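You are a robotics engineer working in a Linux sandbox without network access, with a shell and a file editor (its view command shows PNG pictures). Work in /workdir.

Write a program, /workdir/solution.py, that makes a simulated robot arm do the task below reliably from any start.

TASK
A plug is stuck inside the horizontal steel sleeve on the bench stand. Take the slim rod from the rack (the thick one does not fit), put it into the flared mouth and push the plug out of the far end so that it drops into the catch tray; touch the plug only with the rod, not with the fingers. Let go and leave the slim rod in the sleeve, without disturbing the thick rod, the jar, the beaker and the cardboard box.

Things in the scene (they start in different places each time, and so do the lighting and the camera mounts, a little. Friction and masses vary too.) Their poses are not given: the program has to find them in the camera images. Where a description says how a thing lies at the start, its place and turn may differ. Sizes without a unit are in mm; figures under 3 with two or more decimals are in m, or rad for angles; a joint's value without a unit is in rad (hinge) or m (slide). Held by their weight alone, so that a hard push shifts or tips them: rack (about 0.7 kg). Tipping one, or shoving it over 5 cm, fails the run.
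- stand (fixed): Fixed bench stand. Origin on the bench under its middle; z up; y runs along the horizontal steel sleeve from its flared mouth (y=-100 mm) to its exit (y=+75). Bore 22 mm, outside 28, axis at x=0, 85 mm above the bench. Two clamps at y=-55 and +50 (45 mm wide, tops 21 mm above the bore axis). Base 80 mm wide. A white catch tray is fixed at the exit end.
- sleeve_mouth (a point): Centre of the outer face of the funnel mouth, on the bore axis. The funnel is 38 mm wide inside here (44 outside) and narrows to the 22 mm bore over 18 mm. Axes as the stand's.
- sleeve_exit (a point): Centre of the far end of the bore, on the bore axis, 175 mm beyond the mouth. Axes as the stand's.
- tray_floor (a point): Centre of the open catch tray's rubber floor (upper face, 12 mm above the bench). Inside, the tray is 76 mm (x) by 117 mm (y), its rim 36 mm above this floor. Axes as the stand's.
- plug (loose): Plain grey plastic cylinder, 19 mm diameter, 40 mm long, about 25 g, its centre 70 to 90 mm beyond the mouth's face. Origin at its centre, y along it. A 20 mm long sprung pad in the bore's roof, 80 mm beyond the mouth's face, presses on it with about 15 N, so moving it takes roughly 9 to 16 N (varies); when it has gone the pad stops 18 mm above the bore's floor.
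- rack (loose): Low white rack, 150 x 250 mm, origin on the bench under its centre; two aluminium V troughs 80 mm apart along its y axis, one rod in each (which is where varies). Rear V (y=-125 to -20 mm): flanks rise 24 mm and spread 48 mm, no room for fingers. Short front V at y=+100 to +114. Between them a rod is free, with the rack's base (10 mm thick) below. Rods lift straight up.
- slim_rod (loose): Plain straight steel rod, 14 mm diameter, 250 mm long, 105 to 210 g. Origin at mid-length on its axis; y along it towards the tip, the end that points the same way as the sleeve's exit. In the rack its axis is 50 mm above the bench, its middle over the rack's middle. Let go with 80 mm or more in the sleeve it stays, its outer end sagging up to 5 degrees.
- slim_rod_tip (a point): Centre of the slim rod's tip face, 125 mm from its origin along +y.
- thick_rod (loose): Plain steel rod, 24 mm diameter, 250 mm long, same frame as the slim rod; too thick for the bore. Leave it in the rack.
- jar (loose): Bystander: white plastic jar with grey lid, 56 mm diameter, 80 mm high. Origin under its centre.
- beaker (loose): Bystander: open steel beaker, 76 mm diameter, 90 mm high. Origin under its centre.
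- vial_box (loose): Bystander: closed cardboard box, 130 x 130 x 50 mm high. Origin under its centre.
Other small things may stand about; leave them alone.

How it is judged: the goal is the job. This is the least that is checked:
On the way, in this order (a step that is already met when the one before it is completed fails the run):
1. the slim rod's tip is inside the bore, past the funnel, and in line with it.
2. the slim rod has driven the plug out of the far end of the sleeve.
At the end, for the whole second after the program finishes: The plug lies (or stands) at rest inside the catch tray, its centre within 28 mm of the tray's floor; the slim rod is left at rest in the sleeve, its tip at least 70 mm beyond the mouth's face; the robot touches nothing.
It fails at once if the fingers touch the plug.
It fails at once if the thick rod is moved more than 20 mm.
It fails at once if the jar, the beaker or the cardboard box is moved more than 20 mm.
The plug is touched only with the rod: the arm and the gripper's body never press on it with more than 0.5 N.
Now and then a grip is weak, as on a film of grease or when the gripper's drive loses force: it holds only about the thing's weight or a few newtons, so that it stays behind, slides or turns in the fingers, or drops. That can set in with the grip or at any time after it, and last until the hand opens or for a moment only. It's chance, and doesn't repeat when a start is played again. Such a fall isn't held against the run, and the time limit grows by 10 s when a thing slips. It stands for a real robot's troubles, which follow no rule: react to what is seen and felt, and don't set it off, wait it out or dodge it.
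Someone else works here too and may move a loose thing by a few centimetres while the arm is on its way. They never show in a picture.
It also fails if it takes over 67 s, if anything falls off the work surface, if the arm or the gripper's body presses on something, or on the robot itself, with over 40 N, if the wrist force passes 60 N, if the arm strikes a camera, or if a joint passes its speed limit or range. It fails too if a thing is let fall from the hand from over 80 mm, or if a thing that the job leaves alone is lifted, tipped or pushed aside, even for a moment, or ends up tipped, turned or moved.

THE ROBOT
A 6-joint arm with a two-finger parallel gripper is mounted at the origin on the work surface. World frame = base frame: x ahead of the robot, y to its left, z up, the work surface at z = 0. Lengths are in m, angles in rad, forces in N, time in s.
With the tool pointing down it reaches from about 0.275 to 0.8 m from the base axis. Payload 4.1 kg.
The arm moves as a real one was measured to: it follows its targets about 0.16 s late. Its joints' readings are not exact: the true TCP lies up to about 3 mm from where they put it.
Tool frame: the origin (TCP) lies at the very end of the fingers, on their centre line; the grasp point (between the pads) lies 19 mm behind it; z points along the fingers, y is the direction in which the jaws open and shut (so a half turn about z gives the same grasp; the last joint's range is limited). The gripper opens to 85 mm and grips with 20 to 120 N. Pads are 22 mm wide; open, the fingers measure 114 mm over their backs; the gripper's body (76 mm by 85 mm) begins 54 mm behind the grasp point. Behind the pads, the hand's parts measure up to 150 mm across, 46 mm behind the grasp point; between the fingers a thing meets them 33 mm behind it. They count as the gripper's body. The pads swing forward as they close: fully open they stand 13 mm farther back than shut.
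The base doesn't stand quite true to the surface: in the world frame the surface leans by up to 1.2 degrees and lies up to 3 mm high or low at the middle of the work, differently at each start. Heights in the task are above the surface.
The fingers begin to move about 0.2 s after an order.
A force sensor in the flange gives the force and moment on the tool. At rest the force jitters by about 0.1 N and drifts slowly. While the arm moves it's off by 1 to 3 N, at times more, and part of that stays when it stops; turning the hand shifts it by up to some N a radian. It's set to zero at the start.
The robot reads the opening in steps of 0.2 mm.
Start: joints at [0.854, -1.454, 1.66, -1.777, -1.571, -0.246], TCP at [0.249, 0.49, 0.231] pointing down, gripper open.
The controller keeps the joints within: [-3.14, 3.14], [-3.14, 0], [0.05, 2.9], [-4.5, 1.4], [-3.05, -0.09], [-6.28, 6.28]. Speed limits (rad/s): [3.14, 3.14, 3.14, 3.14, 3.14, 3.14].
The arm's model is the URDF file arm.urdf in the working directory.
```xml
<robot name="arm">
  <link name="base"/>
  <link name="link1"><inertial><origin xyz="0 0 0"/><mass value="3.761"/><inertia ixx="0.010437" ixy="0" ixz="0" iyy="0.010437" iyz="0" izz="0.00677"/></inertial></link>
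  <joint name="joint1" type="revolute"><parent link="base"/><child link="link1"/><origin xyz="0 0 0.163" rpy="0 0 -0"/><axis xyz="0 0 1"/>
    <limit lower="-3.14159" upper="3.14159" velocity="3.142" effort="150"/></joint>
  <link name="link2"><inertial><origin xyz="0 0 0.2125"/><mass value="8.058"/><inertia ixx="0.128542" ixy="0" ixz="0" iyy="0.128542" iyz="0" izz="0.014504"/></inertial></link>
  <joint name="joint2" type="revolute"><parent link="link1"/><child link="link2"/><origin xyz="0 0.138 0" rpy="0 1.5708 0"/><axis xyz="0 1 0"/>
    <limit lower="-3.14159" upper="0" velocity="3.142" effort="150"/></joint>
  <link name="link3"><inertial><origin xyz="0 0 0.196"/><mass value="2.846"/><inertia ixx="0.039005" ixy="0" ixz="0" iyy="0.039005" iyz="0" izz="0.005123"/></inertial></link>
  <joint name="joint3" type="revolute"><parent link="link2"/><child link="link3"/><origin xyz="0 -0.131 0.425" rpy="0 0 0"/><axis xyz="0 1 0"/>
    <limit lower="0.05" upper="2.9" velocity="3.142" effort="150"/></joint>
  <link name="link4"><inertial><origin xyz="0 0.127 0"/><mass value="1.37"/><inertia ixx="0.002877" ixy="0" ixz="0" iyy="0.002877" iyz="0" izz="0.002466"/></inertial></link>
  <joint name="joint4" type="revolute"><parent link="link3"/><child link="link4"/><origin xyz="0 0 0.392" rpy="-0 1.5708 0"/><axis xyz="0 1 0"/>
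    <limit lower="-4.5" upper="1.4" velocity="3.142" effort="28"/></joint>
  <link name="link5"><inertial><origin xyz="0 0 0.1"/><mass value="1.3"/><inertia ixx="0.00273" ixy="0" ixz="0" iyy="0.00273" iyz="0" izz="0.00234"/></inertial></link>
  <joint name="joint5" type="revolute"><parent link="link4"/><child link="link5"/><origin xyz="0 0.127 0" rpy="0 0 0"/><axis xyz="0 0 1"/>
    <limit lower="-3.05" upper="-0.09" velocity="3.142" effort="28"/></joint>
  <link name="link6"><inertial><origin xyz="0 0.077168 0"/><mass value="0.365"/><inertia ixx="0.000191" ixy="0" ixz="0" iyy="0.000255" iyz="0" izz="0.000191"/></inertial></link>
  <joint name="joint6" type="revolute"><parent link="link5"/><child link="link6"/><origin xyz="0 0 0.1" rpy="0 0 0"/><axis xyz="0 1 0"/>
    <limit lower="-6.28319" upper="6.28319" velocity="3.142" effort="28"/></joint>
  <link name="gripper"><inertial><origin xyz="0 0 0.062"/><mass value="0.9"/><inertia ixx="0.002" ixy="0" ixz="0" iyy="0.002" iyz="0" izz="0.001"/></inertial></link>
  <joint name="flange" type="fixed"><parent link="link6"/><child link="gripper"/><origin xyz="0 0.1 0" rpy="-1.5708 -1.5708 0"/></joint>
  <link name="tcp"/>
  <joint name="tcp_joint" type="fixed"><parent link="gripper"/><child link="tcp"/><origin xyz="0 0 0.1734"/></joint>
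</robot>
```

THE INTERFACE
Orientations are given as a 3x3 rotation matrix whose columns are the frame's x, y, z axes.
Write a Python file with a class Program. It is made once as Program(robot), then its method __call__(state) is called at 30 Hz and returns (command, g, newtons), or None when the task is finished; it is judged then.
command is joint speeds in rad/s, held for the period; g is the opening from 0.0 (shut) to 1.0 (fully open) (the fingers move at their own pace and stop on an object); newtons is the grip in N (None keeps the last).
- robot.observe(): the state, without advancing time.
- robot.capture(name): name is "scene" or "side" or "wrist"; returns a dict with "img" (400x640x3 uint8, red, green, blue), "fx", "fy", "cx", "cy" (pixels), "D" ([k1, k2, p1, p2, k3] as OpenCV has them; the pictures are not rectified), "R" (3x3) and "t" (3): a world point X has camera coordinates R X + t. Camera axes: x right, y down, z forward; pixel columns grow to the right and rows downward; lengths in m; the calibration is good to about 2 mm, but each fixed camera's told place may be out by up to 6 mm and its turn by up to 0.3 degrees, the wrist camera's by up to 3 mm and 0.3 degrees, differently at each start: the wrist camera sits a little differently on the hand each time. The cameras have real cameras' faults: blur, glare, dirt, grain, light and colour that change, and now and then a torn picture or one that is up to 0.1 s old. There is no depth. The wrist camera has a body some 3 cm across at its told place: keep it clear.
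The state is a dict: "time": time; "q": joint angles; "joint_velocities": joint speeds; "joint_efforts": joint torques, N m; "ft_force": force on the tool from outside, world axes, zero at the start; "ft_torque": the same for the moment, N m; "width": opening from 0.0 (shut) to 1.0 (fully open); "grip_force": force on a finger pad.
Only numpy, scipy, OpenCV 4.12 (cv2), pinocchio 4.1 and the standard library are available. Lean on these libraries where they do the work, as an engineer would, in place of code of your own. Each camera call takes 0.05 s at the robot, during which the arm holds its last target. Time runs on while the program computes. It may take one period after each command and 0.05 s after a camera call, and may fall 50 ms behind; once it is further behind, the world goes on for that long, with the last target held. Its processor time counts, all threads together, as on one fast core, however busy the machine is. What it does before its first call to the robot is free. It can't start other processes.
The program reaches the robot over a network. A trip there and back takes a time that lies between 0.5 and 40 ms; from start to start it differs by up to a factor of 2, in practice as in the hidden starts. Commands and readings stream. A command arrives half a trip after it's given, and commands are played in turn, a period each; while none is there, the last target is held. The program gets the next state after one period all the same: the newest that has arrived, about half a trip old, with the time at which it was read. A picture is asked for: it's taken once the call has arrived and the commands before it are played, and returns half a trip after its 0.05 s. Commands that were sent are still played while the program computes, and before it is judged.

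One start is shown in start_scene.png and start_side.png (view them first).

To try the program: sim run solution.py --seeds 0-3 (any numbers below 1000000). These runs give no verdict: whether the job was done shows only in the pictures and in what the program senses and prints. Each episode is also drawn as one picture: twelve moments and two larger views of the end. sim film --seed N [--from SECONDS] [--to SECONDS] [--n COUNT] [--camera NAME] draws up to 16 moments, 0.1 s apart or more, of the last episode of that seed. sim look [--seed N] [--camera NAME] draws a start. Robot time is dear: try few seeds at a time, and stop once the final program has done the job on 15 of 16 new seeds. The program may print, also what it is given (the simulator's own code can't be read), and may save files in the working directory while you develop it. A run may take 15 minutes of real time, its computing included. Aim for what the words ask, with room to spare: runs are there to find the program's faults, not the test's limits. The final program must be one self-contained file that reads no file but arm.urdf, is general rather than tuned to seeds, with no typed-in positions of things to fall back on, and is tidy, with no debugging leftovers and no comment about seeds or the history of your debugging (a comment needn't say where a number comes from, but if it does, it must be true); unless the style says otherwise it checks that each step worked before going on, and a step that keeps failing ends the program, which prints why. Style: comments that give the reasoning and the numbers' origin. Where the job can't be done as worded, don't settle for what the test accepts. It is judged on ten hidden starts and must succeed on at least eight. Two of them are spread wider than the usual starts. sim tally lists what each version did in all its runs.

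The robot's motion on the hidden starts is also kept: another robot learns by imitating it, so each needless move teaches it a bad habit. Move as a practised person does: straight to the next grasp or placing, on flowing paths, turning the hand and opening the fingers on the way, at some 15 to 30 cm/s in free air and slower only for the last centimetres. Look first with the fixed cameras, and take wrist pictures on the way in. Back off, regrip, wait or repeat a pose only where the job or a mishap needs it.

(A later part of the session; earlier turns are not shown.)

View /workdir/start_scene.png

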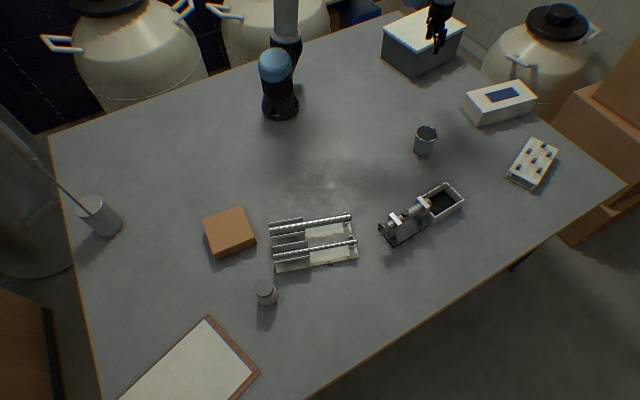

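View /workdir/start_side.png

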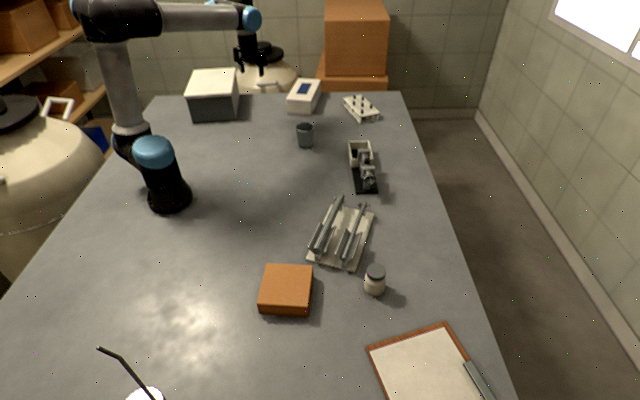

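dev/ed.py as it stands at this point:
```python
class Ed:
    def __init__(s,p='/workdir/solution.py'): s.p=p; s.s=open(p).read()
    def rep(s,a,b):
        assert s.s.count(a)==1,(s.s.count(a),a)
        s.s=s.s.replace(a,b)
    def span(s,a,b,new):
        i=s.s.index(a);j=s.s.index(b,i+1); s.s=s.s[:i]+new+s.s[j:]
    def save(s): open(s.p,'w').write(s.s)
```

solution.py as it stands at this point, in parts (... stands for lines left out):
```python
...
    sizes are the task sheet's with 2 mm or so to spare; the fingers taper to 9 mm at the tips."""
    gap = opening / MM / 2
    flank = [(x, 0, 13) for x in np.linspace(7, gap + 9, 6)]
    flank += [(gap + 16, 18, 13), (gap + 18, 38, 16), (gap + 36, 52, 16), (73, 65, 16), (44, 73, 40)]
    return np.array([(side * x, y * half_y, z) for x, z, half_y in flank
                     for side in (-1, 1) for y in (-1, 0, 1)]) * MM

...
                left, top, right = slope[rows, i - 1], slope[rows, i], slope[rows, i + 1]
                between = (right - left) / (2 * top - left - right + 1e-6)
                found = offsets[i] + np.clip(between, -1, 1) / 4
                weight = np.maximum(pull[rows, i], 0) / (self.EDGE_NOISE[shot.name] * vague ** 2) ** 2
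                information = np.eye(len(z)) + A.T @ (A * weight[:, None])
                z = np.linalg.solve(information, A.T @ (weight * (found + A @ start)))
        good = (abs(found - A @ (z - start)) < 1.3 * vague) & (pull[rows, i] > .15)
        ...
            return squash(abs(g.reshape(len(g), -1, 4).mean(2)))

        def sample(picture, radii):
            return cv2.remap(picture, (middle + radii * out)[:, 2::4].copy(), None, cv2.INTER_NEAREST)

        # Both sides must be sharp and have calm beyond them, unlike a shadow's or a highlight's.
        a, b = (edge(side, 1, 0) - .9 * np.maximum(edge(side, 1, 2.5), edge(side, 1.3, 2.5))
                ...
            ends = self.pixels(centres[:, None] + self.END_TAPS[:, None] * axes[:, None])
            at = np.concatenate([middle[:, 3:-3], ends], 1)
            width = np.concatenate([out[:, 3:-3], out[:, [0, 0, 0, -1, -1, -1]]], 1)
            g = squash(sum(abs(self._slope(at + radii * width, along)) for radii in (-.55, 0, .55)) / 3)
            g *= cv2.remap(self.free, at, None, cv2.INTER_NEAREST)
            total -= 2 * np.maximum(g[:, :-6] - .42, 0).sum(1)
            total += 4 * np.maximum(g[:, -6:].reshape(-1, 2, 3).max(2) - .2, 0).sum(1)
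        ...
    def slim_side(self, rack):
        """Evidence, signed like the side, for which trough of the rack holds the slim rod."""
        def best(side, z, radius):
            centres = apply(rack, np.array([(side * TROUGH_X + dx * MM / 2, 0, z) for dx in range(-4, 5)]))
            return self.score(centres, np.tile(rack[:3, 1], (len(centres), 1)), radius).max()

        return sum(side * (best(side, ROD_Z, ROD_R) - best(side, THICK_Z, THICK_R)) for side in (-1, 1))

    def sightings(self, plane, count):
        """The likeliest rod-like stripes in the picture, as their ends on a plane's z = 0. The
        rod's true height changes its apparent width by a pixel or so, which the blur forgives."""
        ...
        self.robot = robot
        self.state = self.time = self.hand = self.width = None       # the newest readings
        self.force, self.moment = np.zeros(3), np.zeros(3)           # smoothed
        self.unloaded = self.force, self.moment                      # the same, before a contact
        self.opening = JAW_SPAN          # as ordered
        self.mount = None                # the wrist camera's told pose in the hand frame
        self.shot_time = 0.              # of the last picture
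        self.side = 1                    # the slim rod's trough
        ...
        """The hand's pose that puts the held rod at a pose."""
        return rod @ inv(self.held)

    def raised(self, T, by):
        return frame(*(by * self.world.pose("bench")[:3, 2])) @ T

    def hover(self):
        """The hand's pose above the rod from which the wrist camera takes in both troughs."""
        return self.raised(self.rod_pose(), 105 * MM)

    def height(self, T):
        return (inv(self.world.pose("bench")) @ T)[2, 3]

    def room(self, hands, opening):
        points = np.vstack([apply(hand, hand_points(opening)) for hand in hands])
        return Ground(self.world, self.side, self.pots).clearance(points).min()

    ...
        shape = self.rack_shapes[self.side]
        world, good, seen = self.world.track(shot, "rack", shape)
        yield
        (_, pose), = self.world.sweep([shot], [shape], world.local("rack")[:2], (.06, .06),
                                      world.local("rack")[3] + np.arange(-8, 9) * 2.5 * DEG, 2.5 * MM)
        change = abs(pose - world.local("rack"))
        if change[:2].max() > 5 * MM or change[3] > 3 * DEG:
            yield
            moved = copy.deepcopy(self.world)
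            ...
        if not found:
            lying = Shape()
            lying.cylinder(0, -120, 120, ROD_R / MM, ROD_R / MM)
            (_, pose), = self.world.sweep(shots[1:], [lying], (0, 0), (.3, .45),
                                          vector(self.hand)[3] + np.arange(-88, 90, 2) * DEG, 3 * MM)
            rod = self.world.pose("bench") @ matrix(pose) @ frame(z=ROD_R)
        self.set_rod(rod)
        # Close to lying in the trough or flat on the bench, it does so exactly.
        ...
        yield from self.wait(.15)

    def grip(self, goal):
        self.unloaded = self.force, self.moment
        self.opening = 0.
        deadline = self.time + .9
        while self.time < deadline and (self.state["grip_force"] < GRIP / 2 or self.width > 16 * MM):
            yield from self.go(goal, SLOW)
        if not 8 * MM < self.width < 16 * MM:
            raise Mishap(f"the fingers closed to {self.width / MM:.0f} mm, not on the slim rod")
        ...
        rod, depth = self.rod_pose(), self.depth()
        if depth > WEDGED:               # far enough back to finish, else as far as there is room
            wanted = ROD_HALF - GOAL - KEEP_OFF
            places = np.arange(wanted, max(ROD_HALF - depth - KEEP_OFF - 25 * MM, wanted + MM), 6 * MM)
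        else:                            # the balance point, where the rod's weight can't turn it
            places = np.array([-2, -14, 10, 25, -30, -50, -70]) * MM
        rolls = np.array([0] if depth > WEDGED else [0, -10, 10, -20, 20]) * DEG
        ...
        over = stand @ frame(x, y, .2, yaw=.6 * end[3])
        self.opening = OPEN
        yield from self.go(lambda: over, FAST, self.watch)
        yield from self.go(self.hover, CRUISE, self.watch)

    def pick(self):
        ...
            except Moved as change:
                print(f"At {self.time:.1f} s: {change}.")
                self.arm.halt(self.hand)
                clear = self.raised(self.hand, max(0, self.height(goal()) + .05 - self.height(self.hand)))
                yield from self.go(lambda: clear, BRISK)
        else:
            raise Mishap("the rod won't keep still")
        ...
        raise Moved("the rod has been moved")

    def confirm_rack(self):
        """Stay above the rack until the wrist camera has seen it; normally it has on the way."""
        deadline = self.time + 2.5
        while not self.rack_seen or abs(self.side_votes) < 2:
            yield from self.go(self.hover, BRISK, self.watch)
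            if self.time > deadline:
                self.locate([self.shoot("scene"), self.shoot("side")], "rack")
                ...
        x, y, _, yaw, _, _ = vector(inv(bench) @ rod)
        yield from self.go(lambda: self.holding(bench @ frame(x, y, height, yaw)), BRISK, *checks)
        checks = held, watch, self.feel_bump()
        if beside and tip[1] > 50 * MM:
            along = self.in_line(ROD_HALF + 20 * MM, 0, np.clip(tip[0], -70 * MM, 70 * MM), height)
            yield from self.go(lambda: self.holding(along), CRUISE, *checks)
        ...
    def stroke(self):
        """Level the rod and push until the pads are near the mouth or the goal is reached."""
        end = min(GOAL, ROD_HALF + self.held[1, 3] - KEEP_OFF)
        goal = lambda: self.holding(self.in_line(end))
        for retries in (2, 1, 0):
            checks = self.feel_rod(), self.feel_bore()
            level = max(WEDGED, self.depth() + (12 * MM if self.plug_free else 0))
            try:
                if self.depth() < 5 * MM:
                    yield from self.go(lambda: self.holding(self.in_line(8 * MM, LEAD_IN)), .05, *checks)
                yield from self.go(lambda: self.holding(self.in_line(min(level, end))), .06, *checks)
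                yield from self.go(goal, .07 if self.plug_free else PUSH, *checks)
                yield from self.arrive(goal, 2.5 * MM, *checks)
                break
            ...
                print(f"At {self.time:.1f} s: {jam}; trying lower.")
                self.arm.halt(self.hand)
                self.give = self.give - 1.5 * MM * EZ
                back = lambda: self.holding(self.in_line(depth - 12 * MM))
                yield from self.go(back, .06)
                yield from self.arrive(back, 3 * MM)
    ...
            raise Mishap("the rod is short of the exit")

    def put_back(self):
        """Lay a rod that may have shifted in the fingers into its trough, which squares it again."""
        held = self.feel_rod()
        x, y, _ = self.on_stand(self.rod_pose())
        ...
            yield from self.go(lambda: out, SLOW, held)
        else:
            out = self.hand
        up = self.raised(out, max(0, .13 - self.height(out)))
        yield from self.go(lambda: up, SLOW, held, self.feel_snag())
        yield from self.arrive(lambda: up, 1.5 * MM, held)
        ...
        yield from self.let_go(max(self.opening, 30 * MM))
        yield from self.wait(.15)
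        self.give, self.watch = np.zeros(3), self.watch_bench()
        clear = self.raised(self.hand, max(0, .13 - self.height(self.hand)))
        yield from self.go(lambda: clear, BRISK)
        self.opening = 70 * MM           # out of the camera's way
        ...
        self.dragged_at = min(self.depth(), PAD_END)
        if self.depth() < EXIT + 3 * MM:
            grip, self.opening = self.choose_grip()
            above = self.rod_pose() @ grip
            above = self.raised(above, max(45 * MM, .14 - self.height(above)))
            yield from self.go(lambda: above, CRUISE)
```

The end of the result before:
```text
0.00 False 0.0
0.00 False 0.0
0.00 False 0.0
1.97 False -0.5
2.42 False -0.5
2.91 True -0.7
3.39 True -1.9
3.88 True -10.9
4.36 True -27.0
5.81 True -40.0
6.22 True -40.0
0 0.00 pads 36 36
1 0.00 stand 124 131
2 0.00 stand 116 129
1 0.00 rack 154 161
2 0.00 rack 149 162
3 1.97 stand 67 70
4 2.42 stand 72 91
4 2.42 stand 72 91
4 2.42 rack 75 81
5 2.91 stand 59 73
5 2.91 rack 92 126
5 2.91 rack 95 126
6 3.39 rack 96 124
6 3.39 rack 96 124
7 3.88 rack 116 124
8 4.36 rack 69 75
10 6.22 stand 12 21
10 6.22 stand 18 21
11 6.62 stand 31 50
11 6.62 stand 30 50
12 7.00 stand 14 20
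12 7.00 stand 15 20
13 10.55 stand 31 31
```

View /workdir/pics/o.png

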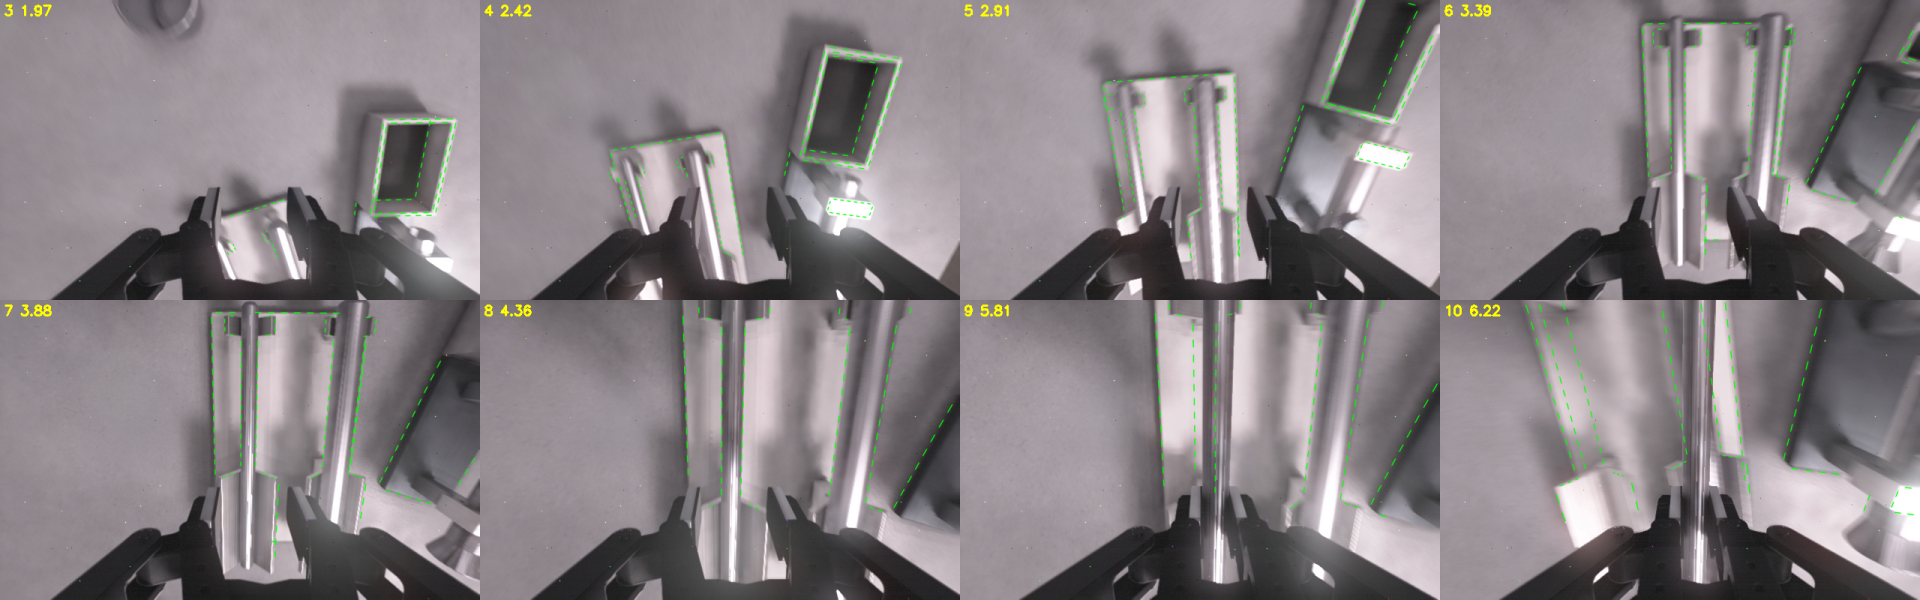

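```bash
cd /workdir/dev; cat > e.py <<'E'
from ed import *
e=Ed()
e.rep('''        """Stay above the rack until the wrist camera has seen it; normally it has on the way."""''',
'''        """Sink no lower than clear of the rack until the wrist camera has seen it and told the
        rods apart. Normally it has on the way."""''')
e.rep("yield from self.go(self.hover, BRISK, self.watch)","yield from self.go(lambda: self.above_rod(55 * MM), .11, self.watch)")
e.rep("yield from self.go(self.hover, CRUISE, self.watch)","yield from self.go(lambda: self.above_rod(105 * MM), CRUISE, self.watch)")
e.span("    def hover(self):","    def height(self",'''    def above_rod(self, by):
        return self.raised(self.rod_pose(), by)

''')
e.rep('''    flank += [(gap + 16, 18, 13), (gap + 18, 38, 16), (gap + 36, 52, 16), (73, 65, 16), (44, 73, 40)]
''','''    flank += [(gap + 16, 18, 13), (gap + 18, 38, 16), (gap + 36, 52, 16)]
    flank += [(73, 65, 16), (44, 73, 40)]
''')
e.rep('''                weight = np.maximum(pull[rows, i], 0) / (self.EDGE_NOISE[shot.name] * vague ** 2) ** 2
''','''                noise = self.EDGE_NOISE[shot.name] * vague ** 2
                weight = np.maximum(pull[rows, i], 0) / noise ** 2
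''')
e.rep('''            return cv2.remap(picture, (middle + radii * out)[:, 2::4].copy(), None, cv2.INTER_NEAREST)
''','''            at = (middle + radii * out)[:, 2::4].copy()
            return cv2.remap(picture, at, None, cv2.INTER_NEAREST)
''')
e.rep('''            g = squash(sum(abs(self._slope(at + radii * width, along)) for radii in (-.55, 0, .55)) / 3)
            g *= cv2''','''            g = sum(abs(self._slope(at + radii * width, along)) for radii in (-.55, 0, .55))
            g = squash(g / 3) * cv2''')
e.rep('''            centres = apply(rack, np.array([(side * TROUGH_X + dx * MM / 2, 0, z) for dx in range(-4, 5)]))
''','''            places = side * TROUGH_X + np.linspace(-2, 2, 9) * MM
            centres = apply(rack, np.array([(x, 0, z) for x in places]))
''')
e.rep('''        return sum(side * (best(side, ROD_Z, ROD_R) - best(side, THICK_Z, THICK_R)) for side in (-1, 1))
''','''        return sum(side * (best(side, ROD_Z, ROD_R) - best(side, THICK_Z, THICK_R))
                   for side in (-1, 1))
''')
e.rep('''        (_, pose), = self.world.sweep([shot], [shape], world.local("rack")[:2], (.06, .06),
                                      world.local("rack")[3] + np.arange(-8, 9) * 2.5 * DEG, 2.5 * MM)
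        change = abs(pose - world.local("rack"))
''','''        known = world.local("rack")
        (_, pose), = self.world.sweep([shot], [shape], known[:2], (60 * MM, 60 * MM),
                                      known[3] + np.arange(-8, 9) * 2.5 * DEG, 2.5 * MM)
        change = abs(pose - known)
''')
e.rep('''            (_, pose), = self.world.sweep(shots[1:], [lying], (0, 0), (.3, .45),
                                          vector(self.hand)[3] + np.arange(-88, 90, 2) * DEG, 3 * MM)
''','''            yaws = vector(self.hand)[3] + np.arange(-88, 90, 2) * DEG
            (_, pose), = self.world.sweep(shots[1:], [lying], (0, 0), (.3, .45), yaws, 3 * MM)
''')
e.rep('''        while self.time < deadline and (self.state["grip_force"] < GRIP / 2 or self.width > 16 * MM):
''','''        while self.state["grip_force"] < GRIP / 2 or self.width > 16 * MM:
            if self.time >= deadline:
                break
''')
e.rep('''            places = np.arange(wanted, max(ROD_HALF - depth - KEEP_OFF - 25 * MM, wanted + MM), 6 * MM)
''','''            nearest = ROD_HALF - depth - KEEP_OFF - 25 * MM          # still worth a stroke
            places = np.arange(wanted, max(nearest, wanted + MM), 6 * MM)
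''')
e.rep('''                clear = self.raised(self.hand, max(0, self.height(goal()) + .05 - self.height(self.hand)))
''','''                clear = self.no_lower(self.hand, self.height(goal()) + 50 * MM)
''')
e.rep("up = self.raised(out, max(0, .13 - self.height(out)))","up = self.no_lower(out, 130 * MM)")
e.rep("clear = self.raised(self.hand, max(0, .13 - self.height(self.hand)))","clear = self.no_lower(self.hand, 130 * MM)")
e.rep('''            above = self.rod_pose() @ grip
            above = self.raised(above, max(45 * MM, .14 - self.height(above)))
''','''            above = self.no_lower(self.raised(self.rod_pose() @ grip, 45 * MM), 140 * MM)
''')
e.rep('''    def room(self, hands, opening):
''','''    def no_lower(self, T, height):
        return self.raised(T, max(0, height - self.height(T)))

    def room(self, hands, opening):
        """The least clearance under the hand in any of these poses."""
''')
e.rep('''                if self.depth() < 5 * MM:
                    yield from self.go(lambda: self.holding(self.in_line(8 * MM, LEAD_IN)), .05, *checks)
                yield from self.go(lambda: self.holding(self.in_line(min(level, end))), .06, *checks)
''','''                if self.depth() < 5 * MM:
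                    yield from self.go(self.tip_to(8 * MM, LEAD_IN), .05, *checks)
                yield from self.go(self.tip_to(min(level, end)), .06, *checks)
''')
e.rep("goal = lambda: self.holding(self.in_line(end))","goal = self.tip_to(end)")
e.rep("back = lambda: self.holding(self.in_line(depth - 12 * MM))","back = self.tip_to(depth - 12 * MM)")
e.span('''        if beside and tip[1] > 50 * MM:''','''        self.unloaded = self.force, self.moment

    def push''','''        if beside and tip[1] > 50 * MM:  # close along the sleeve, for the wrist camera's sake
            along = self.tip_to(ROD_HALF + 20 * MM, 0, np.clip(tip[0], -70 * MM, 70 * MM), height)
            yield from self.go(along, CRUISE, *checks)
        if not behind:                   # 50 mm aside, the rod passes the funnel with 21 to spare
            aside = np.clip(tip[0], -50 * MM, 50 * MM)
            corner = self.tip_to(-30 * MM, LEAD_IN / 2, aside, height - 5 * MM)
            yield from self.go(corner, CRUISE, *checks)
        yield from self.go(self.tip_to(-30 * MM, LEAD_IN, 0, AIM_Z + 5 * MM), CRUISE, *checks)
        yield from self.go(self.tip_to(-8 * MM, LEAD_IN), SLOW, *checks)
''')
e.rep('''    def raised(self, T, by):''','''    def tip_to(self, *place):
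        """The goal that brings the held rod in_line()."""
        return lambda: self.holding(self.in_line(*place))

    def raised(self, T, by):''')
e.rep('''        """Lay a rod that may have shifted in the fingers into its trough, which squares it again."""''','''        """Lay a rod that may have shifted in the fingers in its trough, which squares it again."""''')
e.save()
E
python3 e.py; cd ..; awk 'length>100{print FNR": "$0}' solution.py; python3 -m pyflakes solution.py 2>&1 | head; sed -n 815,1260p solution.py
```

```bash
cd /workdir; sed -n 1260,1520p solution.py
```

```text

    def __init__(self, robot):
        self.arm, self.world = Arm(), World()
        self.stand_shape = stand_shape()
        self.rack_shapes = {side: rack_shape(side) for side in (-1, 1)}
        self.robot = robot
        self.state = self.time = self.hand = self.width = None       # the newest readings
        self.force, self.moment = np.zeros(3), np.zeros(3)           # smoothed
        self.unloaded = self.force, self.moment                      # the same, before a contact
        self.opening = JAW_SPAN          # as ordered
        self.mount = None                # the wrist camera's told pose in the hand frame
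        self.shot_time = 0.              # of the last picture
        self.side = 1                    # the slim rod's trough
        self.side_votes = 0.             # evidence for it, signed like it
        self.rack_seen = False           # the last wrist picture of the rack matched the estimate
        self.rod = None                  # the rod's pose in the rack's frame, while not held
        self.held = None                 # the rod's pose in the hand frame, while held
        self.seated = True               # the rod lies, or was gripped, in its trough
        self.pots = []                   # the beaker and the jar, if a fallen rod makes them matter
        self.plug_free = False           # the plug has left the sprung pad
        self.dragged_at = 0.             # the last depth at which its drag was felt
        self.give = np.zeros(3)          # how far the hand has yielded to the bore, stand's axes
        self.watch = self.watch_bench()
        self.script = self.job()

    def __call__(self, state):
        self.state, self.time = state, state["time"]
        self.hand = self.arm.hand(state["q"])
        self.width = state["width"] * JAW_SPAN
        # In motion the force is noisy by a few N and wants smoothing; the moment is far cleaner.
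        self.force = self.force + .35 * (state["ft_force"] - self.force)
        self.moment = self.moment + .7 * (state["ft_torque"] - self.moment)
        try:
            next(self.script)
        except StopIteration:
            return None
        except Failed as reason:
            print(f"Stopped at {self.time:.1f} s: {reason}.")
            return None
        return self.arm.command(), self.opening / JAW_SPAN, GRIP

    def job(self):
        self.survey()
        for attempt in range(TRIES + 1):
            try:
                if attempt:
                    yield from self.recover()
                else:
                    yield from self.fly_in()
                if self.depth() < EXIT + 3 * MM:
                    yield from self.pick()
                    if not self.in_sleeve():
                        yield from self.carry()
                    yield from self.push()
                    yield from self.leave()
                print(f"Done at {self.time:.1f} s: the rod's tip is past the sleeve's exit.")
                return
            except Mishap as mishap:
                print(f"At {self.time:.1f} s: {mishap}.")
                self.arm.halt(self.hand)
        yield from self.let_go()
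        raise Failed(f"still not done after {TRIES} recoveries")

    # ---- where things are

    def rod_pose(self):
        return self.world.pose("rack") @ self.rod if self.held is None else self.hand @ self.held

    def set_rod(self, pose):
        self.held, self.rod = None, inv(self.world.pose("rack")) @ pose

    def seat(self):
        """The rod's place in its trough, in the rack's frame."""
        return frame(self.side * TROUGH_X, 0, ROD_Z)

    def on_stand(self, rod, y=ROD_HALF):
        """A point of the rod (by default its tip) in the stand's frame."""
        return apply(inv(self.world.pose("stand")) @ rod, y * EY)

    def in_sleeve(self):
        x, y, z = self.on_stand(self.rod_pose())
        return y > MOUTH_Y and np.hypot(x, z - BORE_Z) < 19 * MM

    def depth(self):
        return self.on_stand(self.rod_pose())[1] - MOUTH_Y if self.in_sleeve() else 0.

    def in_line(self, depth, pitch=0., x=0., z=AIM_Z):
        """The rod's pose with its tip at a depth in (or, if negative, before) the sleeve."""
        tip = frame(*(self.give + (x, MOUTH_Y + depth, z)), pitch=pitch)
        return self.world.pose("stand") @ tip @ frame(y=-ROD_HALF)

    def sagging(self, depth):
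        """The pose of a rod let go in the sleeve. Unless its middle is past the throat it tips
        about the throat, until it meets the roof or the pad (18 mm above the floor)."""
        play, run = 2 * (BORE_R - ROD_R), max(depth - THROAT, 25 * MM)
        slope = play / run
        if depth > PAD_END - 20 * MM:
            slope = min(slope, (18 * MM - 2 * ROD_R) / min(run, PAD_END - THROAT))
        if depth > THROAT + ROD_HALF + 3 * MM:
            slope = 0.
        return self.in_line(depth, np.arctan(slope), z=BORE_Z - play / 2 + slope * run)

    def holding(self, rod):
        """The hand's pose that puts the held rod at a pose."""
        return rod @ inv(self.held)

    def tip_to(self, *place):
        """The goal that brings the held rod in_line()."""
        return lambda: self.holding(self.in_line(*place))

    def raised(self, T, by):
        return frame(*(by * self.world.pose("bench")[:3, 2])) @ T

    def above_rod(self, by):
        return self.raised(self.rod_pose(), by)

    def height(self, T):
        return (inv(self.world.pose("bench")) @ T)[2, 3]

    def no_lower(self, T, height):
        return self.raised(T, max(0, height - self.height(T)))

    def room(self, hands, opening):
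        """The least clearance under the hand in any of these poses."""
        points = np.vstack([apply(hand, hand_points(opening)) for hand in hands])
        return Ground(self.world, self.side, self.pots).clearance(points).min()

    # ---- looking

    def shoot(self, name):
        shot = Shot(name, self.robot.capture(name))
        self.shot_time = self.time
        if name == "wrist":
            if self.mount is None:
                self.mount = inv(self.hand) @ shot.pose
            twist = self.arm.jacobian(self.state["q"], pin.WORLD) @ self.state["joint_velocities"]
            shot.ride_on_hand(self.mount, twist, self.width)
        return shot

    def shoot_in_passing(self):
        """A picture holds the commands up for 0.05 s. Running half of that ahead just before it
        and half just after keeps the arm itself from faltering."""
        self.arm.ahead += .027
        yield
        self.arm.ahead += .027
        return self.shoot("wrist")

    def adopt(self, shot, name, shape):
        """Take a picture's fit into the estimate if half of the edges agree with it."""
        fit = self.world.fit if name == "pads" else self.world.track
        world, good, seen = fit(shot, name, shape)
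        if good >= max(12, seen / 2):
            self.world = world
            return True
        return False

    def survey(self):
        """Before moving: the wrist camera's place on the hand from the pads' outline (3 mm of
        error there would use up the bore's play), and the stand and rack from the fixed cameras."""
        self.arm.start(self.state["q"])
        if not any(self.adopt(self.shoot("wrist"), "pads", pads_shape()) for _ in range(3)):
            print("The pads don't show clearly; relying on the wrist camera's told place.")
        for _ in range(3):
            shots = [self.shoot("scene"), self.shoot("side")]
            if self.locate(shots, "stand") and self.locate(shots, "rack"):
                self.rod = self.seat()
                return
        raise Failed("the fixed cameras don't show the stand and the rack")

    def locate(self, shots, name):
        """Search the bench within the arm's reach, coarsely and then finely. True finds score 0.25
        and more. The slim rod's side is only a guess from this far."""
        shapes = [self.stand_shape] if name == "stand" else list(self.rack_shapes.values())
        (_, pose), = self.world.sweep(shots, shapes[:1], (0, 0), (.27, .4),
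                                      np.arange(-75, 76, 5) * DEG, 6 * MM)
        found = self.world.sweep(shots, shapes, pose[:2], (12 * MM, 12 * MM),
                                 pose[3] + np.arange(-4, 5) * DEG, 2 * MM)
        best = np.argmax([score for score, _ in found])
        self.world.place(name, "bench", found[best][1], [5, 5, 0], [1.5, 0, 0])
        if name == "rack" and not self.side_votes:
            self.side = list(self.rack_shapes)[best]
            self.side_votes = .5 * self.side
        for shot in shots:
            self.adopt(shot, name, shapes[best])
        self.world = self.world.loosened(name, 3, .7)        # glare biases such distant edges
        return found[best][0] > .18

    def in_view(self, name, shape):
        """How many of a shape's pieces the wrist camera has ahead of the fingers just now."""
        x, y, z = apply(inv(self.hand @ self.mount) @ self.world.pose(name), shape.rows[:, :3]).T
        return np.sum((abs(x) < .8 * z) & (y > -.53 * z) & (y < .2 * z))

    def look_at_rack(self, shot):
        """Weigh "the rack is where it was" against "it has been moved". Yields between the
        fits to keep the pace."""
        shape = self.rack_shapes[self.side]
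        world, good, seen = self.world.track(shot, "rack", shape)
        yield
        known = world.local("rack")
        (_, pose), = self.world.sweep([shot], [shape], known[:2], (60 * MM, 60 * MM),
                                      known[3] + np.arange(-8, 9) * 2.5 * DEG, 2.5 * MM)
        change = abs(pose - known)
        if change[:2].max() > 5 * MM or change[3] > 3 * DEG:
            yield
            moved = copy.deepcopy(self.world)
            moved.place("rack", "bench", pose, [3, 3, 0], [1.5, 0, 0])
            moved = moved.fit(shot, "rack", shape)
            # Half of the pieces can agree by chance, so only the excess over that counts.
            if moved[1] - moved[2] / 2 > max(good - seen / 2, 0) + 3:
                world, good, seen = moved
        self.rack_seen = good >= max(20, seen / 2)
        if self.rack_seen:
            self.world = world
            if self.seated:
                yield
                self.look_at_rods(RodView(shot, world))

    def look_at_rods(self, view):
        """Vote on which rod is the slim one (a clear picture is worth about 10), and see whether
        it has been slid along its trough."""
        rack = self.world.pose("rack")
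        self.side_votes += view.slim_side(rack)
        if self.side_votes * self.side < 0:
            self.side = -self.side
            self.rod = self.seat()
        here, _ = seek_rod([view], rack @ self.rod, [1, 6, 0, 0, 0], effort=2)
        there, rod = seek_rod([view], rack @ self.seat(), [1, 60, 0, 0, 0], effort=5)
        if there > here + 1.5:           # a rod that hasn't moved gains under 0.5
            self.rod = self.seat() @ frame(y=(inv(rack) @ rod)[1, 3])

    def watch_bench(self):
        """Wrist pictures on the way to the rack. They are spaced out, and taken only when there
        is something to see."""
        while True:
            yield
            if self.time - self.shot_time > .42:
                stand = self.in_view("stand", self.stand_shape) > 55
                rack = self.in_view("rack", self.rack_shapes[self.side]) > 45
                if stand or rack:
                    shot = yield from self.shoot_in_passing()
                    if stand:
                        self.adopt(shot, "stand", self.stand_shape)
                    if rack:
                        yield from self.look_at_rack(shot)

    def watch_loose_rod(self):
        """On the way to a fallen rod: it may still be rolling."""
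        while True:
            yield
            if self.time - self.shot_time > .42 and not self.in_sleeve():
                shot = yield from self.shoot_in_passing()
                views, rod = [RodView(shot, self.world)], self.rod_pose()
                yield
                here, _ = seek_rod(views, rod, [2, 0, 0, 1, 0], effort=3)
                there, seen = seek_rod(views, rod, [20, 0, 0, 4, 0], effort=8)
                if there > here + 1.5:
                    self.set_rod(seen)

    def watch_carry(self):
        """While carrying: has the rod turned between the pads? Only its apparent width tells, so
        this catches 12 degrees and more; less is left to the funnel and the force checks. If the
        way leads along the sleeve, this is also the closest look at it."""
        doubts = 0
        while True:
            yield
            stand = self.in_view("stand", self.stand_shape) > 30
            if self.time - self.shot_time < (.1 if doubts else .35 if stand else .6):
                continue
            shot = yield from self.shoot_in_passing()
            views, rod = [RodView(shot, self.world)], shot.hand @ self.held
            if stand:
                shot.blank(-9, 9, -45, 130, 0, 25)
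                self.adopt(shot, "stand", self.stand_shape)
            yield
            near, _ = seek_rod(views, rod, [.6, 0, 5, 0, 6], effort=3)
            far, _ = seek_rod(views, rod, [.6, 0, 10, 0, 45], effort=6)
            doubts = doubts + 1 if far > near + 1.2 else 0
            if doubts == 2:
                raise Mishap("the rod has turned in the fingers")

    def rod_views(self):
        """Wrist and fixed pictures with the arm at rest. The stand and the rack, well known by
        now, take the error out of the fixed cameras' told poses."""
        shots = [self.shoot(name) for name in ("wrist", "scene", "side")]
        views = [RodView(shots[0], self.world)]
        for shot in shots[1:]:
            world = self.world
            for name, shape in (("stand", self.stand_shape), ("rack", self.rack_shapes[self.side])):
                fitted, good, seen = world.fit(shot, name, shape)
                world = fitted if good > seen / 2 else world
            views.append(RodView(shot, world))
        thick = self.world.pose("rack") @ frame(-self.side * TROUGH_X, 0, THICK_Z)
        for view in views:               # the thick rod's highlight is as wide as the slim rod
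            view.blank(thick, (-ROD_HALF, THICK_R + MM), (ROD_HALF, THICK_R + MM))
        return shots, views

    def seek_in_sleeve(self, views, least, most):
        """The best fit among rods let go between two depths. A sagging rod also slews, as the
        pad's flat face turns it aside, and may come to rest on the rack before it wedges."""
        def seek(rod, reach, effort):
            throat = ROD_HALF + THROAT - (self.on_stand(rod)[1] - MOUTH_Y)
            return seek_rod(views, rod, reach, throat, effort)

        fits = [seek(self.sagging(depth), [3, 12, 0, 5, 1.5 if depth > PAD_END else 6], 8)
                for depth in np.arange(least + 10 * MM, most + 5 * MM, 20 * MM)]
        return seek(best_of(fits)[1], [1, 6, 1, 1, 1], 12)

    def seek_in_trough(self, view):
        """The best fit along the trough. Only the wrist camera can tell the rod from the V's
        reflections: the rod, seen from above, scores about 8, and an empty trough under 2."""
        seat = self.world.pose("rack") @ self.seat()
        return best_of(seek_rod([view], seat @ frame(y=shift * MM), [1, 30, 0, .3, 0], effort=10)
                       for shift in (-50, 0, 50))

    def seek_fallen(self, views):
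        """The best fit with the tip in the funnel, or wherever a stripe shows. Fits flat on the
        bench have less freedom to match by chance, so get a bonus; their 2 mm and 1 degree of
        slack are for the fixed cameras' errors."""
        bench, judges = self.world.pose("bench"), views + [Ground(self.world, self.side)]
        x, y, _, yaw, _, _ = vector(inv(bench) @ self.hand)
        lying = []
        free = [seek_rod(judges, self.in_line(15 * MM, 10 * DEG), [6, 25, 6, 12, 9], ROD_HALF, 30)]
        for ends in views[0].sightings(bench @ frame(x, y, 35 * MM, yaw), 7):
            flat, slanting = raise_sighting(judges, ends, bench)
            lying.append(seek_rod(judges, flat, [7, 40, 2, 2, 1], effort=12))
            free.append(seek_rod(judges, slanting, [7, 40, 5, 2, 2.5], effort=12))
        score, rod = seek_rod(judges, best_of(lying)[1], [1, 10, 1, .5, .5], effort=10)
        return best_of([(1.15 * score, rod), seek_rod(judges, best_of(free)[1], [3, 15, 4, 1, 2])])

    def find_rod(self, was_in):
        """Look down from above the rod's last place, where it was so deep in the sleeve. Says
        whether it was found; if not, leaves the fixed cameras' guess as the next place to look."""
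        shots, views = self.rod_views()
        if self.in_view("rack", self.rack_shapes[self.side]) > 45:
            yield from self.look_at_rack(shots[0])
        score = 0.
        if was_in > WEDGED:              # slipping in the fingers can only leave it less deep
            score, rod = self.seek_in_sleeve(views, WEDGED - 5 * MM, was_in + 5 * MM)
        if score < 3:
            score, rod = self.seek_in_trough(views[0])
            if score < 5:
                score, rod = self.seek_fallen(views)
        found = score >= 3 and rod_score(views[:1], rod) > .5
        if not found:
            lying = Shape()
            lying.cylinder(0, -120, 120, ROD_R / MM, ROD_R / MM)
            yaws = vector(self.hand)[3] + np.arange(-88, 90, 2) * DEG
            (_, pose), = self.world.sweep(shots[1:], [lying], (0, 0), (.3, .45), yaws, 3 * MM)
            rod = self.world.pose("bench") @ matrix(pose) @ frame(z=ROD_R)
        self.set_rod(rod)
        # Close to lying in the trough or flat on the bench, it does so exactly.
        x, y, z, yaw, pitch, _ = vector(inv(self.seat()) @ self.rod)
        self.seated = np.hypot(x, z) < 5 * MM and np.hypot(yaw, pitch) < 2.5 * DEG
        if self.seated:
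            self.rod = self.seat() @ frame(y=y)
        x, y, z, yaw, pitch, _ = vector(inv(self.world.pose("bench")) @ rod)
        if z < ROD_R + 3.5 * MM and abs(pitch) < 2 * DEG:
            self.set_rod(self.world.pose("bench") @ frame(x, y, ROD_R, yaw))
        self.pots = []
        if z < ROD_Z - 10 * MM:          # only this low does the hand's wide part come down to them
            for radius, height in POTS:
                ground = Ground(self.world, self.side, self.pots)
                centre = self.world.find_rim(shots, radius, height, ground, rod)
                self.pots.append((centre, radius, height))
        return found

    # ---- feeling

    def feel_bump(self, limit=12):
        """Motion alone shifts the force by up to 5 N."""
        start = self.force
        while norm(self.force - start) < limit:
            yield
        raise Mishap("bumped into something")

    def feel_snag(self):
        """On lifting. The pads press the rod down as they close, so only a pull counts."""
        while self.force[2] > self.unloaded[0][2] - 10:
            yield
        raise Mishap("the rod is caught on something")

    def feel_rod(self):
        """The jaws read 12 mm on the rod, and go on to 0 when it is gone."""
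        while self.width > 8 * MM:
            yield
        raise Mishap("the rod has slipped out of the fingers")

    def feel_bore(self):
        """Yield sideways to the bore's wall, stop on a jam, and feel for the plug's release: it
        was measured to drag with about 6 N or more until its rear face leaves the pad, and then
        not at all. If the drag ends at another depth, the rod has slid in the fingers."""
        R = self.world.pose("stand")[:3, :3]
        while True:
            depth, force = self.depth(), R.T @ (self.force - self.unloaded[0])
            moment = R.T @ (self.moment - self.unloaded[1]) / (WRIST_LEVER - self.held[2, 3])
            drag, side = -moment[0], np.array([-moment[1], 0, force[2]])
            if drag > (20 if depth > WEDGED - 5 * MM else 7) or norm(side) > 18:
                raise Jammed("the rod jams")
            if abs(self.give).max() > MOST_GIVE:
                raise Mishap("the rod has missed the bore")
            if drag > 4:
                self.dragged_at = depth
            if depth > PAD_END + 13 * MM:
                if abs(self.dragged_at - PAD_END) > 7 * MM:
                    raise Mishap("the plug didn't come free: the rod slides in the fingers")
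                self.plug_free = True
            # The held rod's tip gives by about 1 mm per N, so 1.2 mm/s per N settles in a second,
            # well behind the arm's 0.2 s of lag. The dead band covers the sensor's noise.
            excess = side - np.clip(side, [-1, 0, -3], [1, 0, 3])
            shift = 1.2 * MM * excess * DT
            self.give = self.give + shift
            self.arm.nudge(R @ shift)
            yield

    # ---- moving

    def go(self, goal, speed, *checks):
        """Lead to a goal. The arm is still 0.35 s short of it on return, so that the next leg
        follows on without a stop."""
        there = False
        while not there:
            there = self.arm.lead(goal(), speed)
            for check in checks:
                next(check)
            yield

    def arrive(self, goal, within, *checks):
        deadline = self.time + 1.2
        while distance(self.hand, goal()) > within and self.time < deadline:
            yield from self.go(goal, SLOW, *checks)

    def wait(self, seconds):
        end = self.time + seconds
        while self.time < end:
            yield

    def let_go(self, opening=OPEN):
        """The fingers start 0.2 s after the order and the arm takes longer than that to get going,
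        so the next move can be ordered soon after."""
        if self.held is not None:
            self.set_rod(self.sagging(self.depth()) if self.depth() > WEDGED else self.rod_pose())
        self.opening = opening
        yield from self.wait(.15)

    def grip(self, goal):
        self.unloaded = self.force, self.moment
```

```text
        self.unloaded = self.force, self.moment
        self.opening = 0.
        deadline = self.time + .9
        while self.state["grip_force"] < GRIP / 2 or self.width > 16 * MM:
            if self.time >= deadline:
                break
            yield from self.go(goal, SLOW)
        if not 8 * MM < self.width < 16 * MM:
            raise Mishap(f"the fingers closed to {self.width / MM:.0f} mm, not on the slim rod")
        if self.state["grip_force"] < GRIP / 2:
            raise Mishap("the fingers don't press")
        # The pads centre the rod and square it to the jaws; its roll means nothing.
        self.held = matrix(vector(inv(self.hand) @ self.rod_pose()) * [0, 1, 1, 0, 1, 0])

    # ---- the steps

    def choose_grip(self):
        """The hand's pose in the rod's frame, and the opening to come in with: the first in order
        of preference that leaves the hand room, both here and on its way to the mouth.

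        The bite is how far the fingertips reach past the rod's axis. Deep is secure, but the rack
        may stand before the mouth with the thick rod's top only 14 mm below the rod's path."""
        rod, depth = self.rod_pose(), self.depth()
        if depth > WEDGED:               # far enough back to finish, else as far as there is room
            wanted = ROD_HALF - GOAL - KEEP_OFF
            nearest = ROD_HALF - depth - KEEP_OFF - 25 * MM          # still worth a stroke
            places = np.arange(wanted, max(nearest, wanted + MM), 6 * MM)
        else:                            # the balance point, where the rod's weight can't turn it
            places = np.array([-2, -14, 10, 25, -30, -50, -70]) * MM
        rolls = np.array([0] if depth > WEDGED else [0, -10, 10, -20, 20]) * DEG
        options = []
        bites = np.array([15, 12, 9.5, 7.5, 5.5]) * MM
        for y, roll, opening, bite in itertools.product(places, rolls, (OPEN, NARROW), bites):
            grip = frame(y=y, roll=roll) @ frame(z=-bite)
            stroke = np.linspace(max(depth, WEDGED / 2), ROD_HALF - y - KEEP_OFF, 9)
            hands = [rod @ grip] + [self.in_line(d) @ frame(0, y, -bite) for d in stroke]
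            spare = self.room(hands[:1], opening), self.room(hands[1:], 14 * MM)
            radius = norm(hands[0][:2, 3])
            margin = min(*spare, REACH[1] - radius, radius - REACH[0])
            margin -= 3 * MM if bite > 6 * MM else 1.2 * MM
            if margin > 0:
                return grip, opening
            options.append((margin, grip, opening))
        margin, grip, opening = best_of(options)
        if margin < -4 * MM:
            raise Failed("the rod lies where the fingers can't get at it")
        return grip, opening

    def fly_in(self):
        """One sweep to above the rod, bent to pass within 11 cm of the sleeve: with the rod in hand
        the wrist camera can't see as far as the tip, so the stand is measured now."""
        stand = self.world.pose("stand")
        start, end = vector(inv(stand) @ self.hand), vector(inv(stand) @ self.rod_pose())
        y = max(60 * MM, end[1] + 100 * MM)
        x = np.clip(np.interp(y, [end[1], start[1]], [end[0], start[0]]), -.11, .11)
        over = stand @ frame(x, y, .2, yaw=.6 * end[3])
        self.opening = OPEN
        yield from self.go(lambda: over, FAST, self.watch)
        yield from self.go(lambda: self.above_rod(105 * MM), CRUISE, self.watch)

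    def pick(self):
        """Straight down onto the rod, watching for it to be moved."""
        watch = self.watch if self.seated else self.watch_loose_rod()
        for _ in range(4):
            if self.seated:
                yield from self.confirm_rack()
            grip, self.opening = self.choose_grip()
            goal = lambda: self.rod_pose() @ grip
            try:
                yield from self.go(lambda: self.raised(goal(), 45 * MM), BRISK, watch)
                checks = watch, self.feel_bump(), self.expect_still()
                if self.seated:
                    yield from self.go(goal, .11, *checks)
                else:                    # fingertips hit hard, and this height is less sure
                    yield from self.go(lambda: self.raised(goal(), 12 * MM), SLOW, *checks)
                    yield from self.go(goal, .025, *checks)
                yield from self.arrive(goal, 7 * MM if self.seated else 3 * MM, *checks)
                break
            except Moved as change:
                print(f"At {self.time:.1f} s: {change}.")
                self.arm.halt(self.hand)
                clear = self.no_lower(self.hand, self.height(goal()) + 50 * MM)
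                yield from self.go(lambda: clear, BRISK)
        else:
            raise Mishap("the rod won't keep still")
        yield from self.grip(goal)

    def expect_still(self):
        start = self.rod_pose()
        while distance(self.rod_pose(), start) < 6 * MM:
            yield
        raise Moved("the rod has been moved")

    def confirm_rack(self):
        """Sink no lower than clear of the rack until the wrist camera has seen it and told the
        rods apart. Normally it has on the way."""
        deadline = self.time + 2.5
        while not self.rack_seen or abs(self.side_votes) < 2:
            yield from self.go(lambda: self.above_rod(55 * MM), .11, self.watch)
            if self.time > deadline:
                self.locate([self.shoot("scene"), self.shoot("side")], "rack")
                raise Mishap("the wrist camera doesn't show the rack")

    def carry(self):
        """Straight up out of the V, then round the funnel (or over the stand, if the rod lay across
        it) and into line before the mouth."""
        rod, bench = self.rod_pose(), self.world.pose("bench")
        tip, tail = self.on_stand(rod), self.on_stand(rod, -ROD_HALF)
        behind = max(tip[1], tail[1]) < MOUTH_Y - 30 * MM
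        beside = min(abs(tip[0]), abs(tail[0])) > 50 * MM and tip[0] * tail[0] > 0
        height = CARRY_Z if beside or max(tip[1], tail[1]) < MOUTH_Y - 10 * MM else 135 * MM
        self.shot_time, held, watch = self.time, self.feel_rod(), self.watch_carry()
        checks = held, watch, self.feel_snag()
        if not self.seated:
            # A fallen rod may be caught under something, and is lifted clear before it is levelled.
            loose = self.raised(self.hand, 15 * MM)
            clear = self.raised(self.hand, max(80 * MM - min(tip[2], tail[2]), 20 * MM))
            yield from self.go(lambda: loose, PUSH, *checks)
            yield from self.go(lambda: clear, SLOW, *checks)
        x, y, _, yaw, _, _ = vector(inv(bench) @ rod)
        yield from self.go(lambda: self.holding(bench @ frame(x, y, height, yaw)), BRISK, *checks)
        checks = held, watch, self.feel_bump()
        if beside and tip[1] > 50 * MM:  # close along the sleeve, for the wrist camera's sake
            along = self.tip_to(ROD_HALF + 20 * MM, 0, np.clip(tip[0], -70 * MM, 70 * MM), height)
            yield from self.go(along, CRUISE, *checks)
        if not behind:                   # 50 mm aside, the rod passes the funnel with 21 to spare
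            aside = np.clip(tip[0], -50 * MM, 50 * MM)
            corner = self.tip_to(-30 * MM, LEAD_IN / 2, aside, height - 5 * MM)
            yield from self.go(corner, CRUISE, *checks)
        yield from self.go(self.tip_to(-30 * MM, LEAD_IN, 0, AIM_Z + 5 * MM), CRUISE, *checks)
        yield from self.go(self.tip_to(-8 * MM, LEAD_IN), SLOW, *checks)
        self.unloaded = self.force, self.moment

    def push(self):
        """Strokes until the tip is past the exit, sliding the open fingers back between them."""
        while True:
            yield from self.stroke()
            if self.depth() > EXIT + 3 * MM:
                return
            yield from self.let_go()
            depth, self.give = self.depth(), np.zeros(3)
            self.adopt(self.shoot("wrist"), "stand", self.stand_shape)
            self.set_rod(self.sagging(depth))
            grip, self.opening = self.choose_grip()
            goal = lambda: self.rod_pose() @ grip
            bump = self.feel_bump()
            # Back at the present height at first, so that the fingertips stay clear of the rack.
            back = self.raised(goal(), max(0, self.height(self.hand) - self.height(goal())) / 2)
            yield from self.go(lambda: back @ frame(y=15 * MM), BRISK, bump)
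            yield from self.go(goal, BRISK, bump)
            yield from self.arrive(goal, 8 * MM, bump)
            yield from self.grip(goal)

    def stroke(self):
        """Level the rod and push until the pads are near the mouth or the goal is reached."""
        end = min(GOAL, ROD_HALF + self.held[1, 3] - KEEP_OFF)
        goal = self.tip_to(end)
        for retries in (2, 1, 0):
            checks = self.feel_rod(), self.feel_bore()
            level = max(WEDGED, self.depth() + (12 * MM if self.plug_free else 0))
            try:
                if self.depth() < 5 * MM:
                    yield from self.go(self.tip_to(8 * MM, LEAD_IN), .05, *checks)
                yield from self.go(self.tip_to(min(level, end)), .06, *checks)
                yield from self.go(goal, .07 if self.plug_free else PUSH, *checks)
                yield from self.arrive(goal, 2.5 * MM, *checks)
                break
            except Jammed as jam:
                # Inside, the one edge to catch on is the pad's in the roof: try again lower.
                depth = self.depth()
                if not retries or depth < WEDGED:
                    raise
                print(f"At {self.time:.1f} s: {jam}; trying lower.")
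                self.arm.halt(self.hand)
                self.give = self.give - 1.5 * MM * EZ
                back = self.tip_to(depth - 12 * MM)
                yield from self.go(back, .06)
                yield from self.arrive(back, 3 * MM)

    def leave(self):
        """Up and away, to where the wrist camera sees how much of the rod still sticks out."""
        yield from self.let_go()
        away = self.raised(self.hand, 75 * MM) @ frame(y=-15 * MM)
        yield from self.go(lambda: away, .2)
        yield from self.arrive(lambda: away, 2 * MM)
        _, views = self.rod_views()
        expected, _ = self.seek_in_sleeve(views, self.depth() - 10 * MM, self.depth())
        short, _ = self.seek_in_sleeve(views, PAD_END, EXIT - 25 * MM)
        if short > expected + 1:
            raise Mishap("the rod is short of the exit")

    def put_back(self):
        """Lay a rod that may have shifted in the fingers in its trough, which squares it again."""
        held = self.feel_rod()
        x, y, _ = self.on_stand(self.rod_pose())
        if y > MOUTH_Y - 25 * MM and np.hypot(x, y - MOUTH_Y) < 50 * MM:
            out = frame(*((MOUTH_Y - 30 * MM - y) * self.world.pose("stand")[:3, 1])) @ self.hand
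            yield from self.go(lambda: out, SLOW, held)
        else:
            out = self.hand
        up = self.no_lower(out, 130 * MM)
        yield from self.go(lambda: up, SLOW, held, self.feel_snag())
        yield from self.arrive(lambda: up, 1.5 * MM, held)
        _, views = self.rod_views()      # the scene camera sees the tilt from the side
        _, rod = seek_rod(views, self.rod_pose(), [.7, 0, 10, .3, 45], -self.held[1, 3], 25)
        self.held = matrix(vector(inv(self.hand) @ rod) * [0, 1, 1, 0, 1, 0])
        # The fingers come down between the Vs, and stop short: the V catches the last 8 mm.
        place = self.seat() @ frame(y=8 * MM - inv(self.held)[1, 3], z=8 * MM)
        down = self.holding(self.world.pose("rack") @ place)
        down = self.raised(down, max(0, 3 * MM - self.room([down], 30 * MM)))
        checks = held, self.feel_bump(8)
        yield from self.go(lambda: self.raised(down, 75 * MM), CRUISE, held, self.feel_bump())
        yield from self.go(lambda: self.raised(down, 20 * MM), BRISK, *checks)
        yield from self.go(lambda: down, PUSH, *checks)
        yield from self.arrive(lambda: down, 2 * MM, *checks)

    def recover(self):
        """Let go where that is safe (opening also ends a weak grip), rise, and find the rod."""
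        would_stay = self.depth() > WEDGED and abs(self.give).max() <= MOST_GIVE
        if self.held is not None and self.width > 8 * MM and not would_stay:
            try:
                yield from self.put_back()
            except Mishap:               # it has touched down early, or fallen: let go either way
                self.arm.halt(self.hand)
        was_in = self.depth()
        yield from self.let_go(max(self.opening, 30 * MM))
        yield from self.wait(.15)
        self.give, self.watch = np.zeros(3), self.watch_bench()
        clear = self.no_lower(self.hand, 130 * MM)
        yield from self.go(lambda: clear, BRISK)
        self.opening = 70 * MM           # out of the camera's way
        bench = self.world.pose("bench")
        for _ in range(3):
            x, y, _, yaw, _, _ = vector(inv(bench) @ self.rod_pose())
            lookout = bench @ frame(x, y, .22, yaw) @ frame(y=15 * MM)    # both ends in view
            radius = norm(lookout[:2, 3])
            lookout[:2, 3] *= np.clip(radius, REACH[0] + .05, REACH[1] - .05) / radius
            yield from self.go(lambda: lookout, FAST)
            yield from self.arrive(lambda: lookout, 1.5 * MM)
            found = yield from self.find_rod(was_in)
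            # Seen from aside, its ends may have been hidden: then look again from right above it.
            aside = norm(vector(inv(bench) @ self.rod_pose())[:2] - (x, y))
            if found and (aside < 25 * MM or self.depth() > WEDGED):
                break
        if not found:
            raise Failed("the rod is nowhere to be seen")
        self.plug_free = self.depth() > PAD_END + 5 * MM
        self.dragged_at = min(self.depth(), PAD_END)
        if self.depth() < EXIT + 3 * MM:
            grip, self.opening = self.choose_grip()
            above = self.no_lower(self.raised(self.rod_pose() @ grip, 45 * MM), 140 * MM)
            yield from self.go(lambda: above, CRUISE)
```

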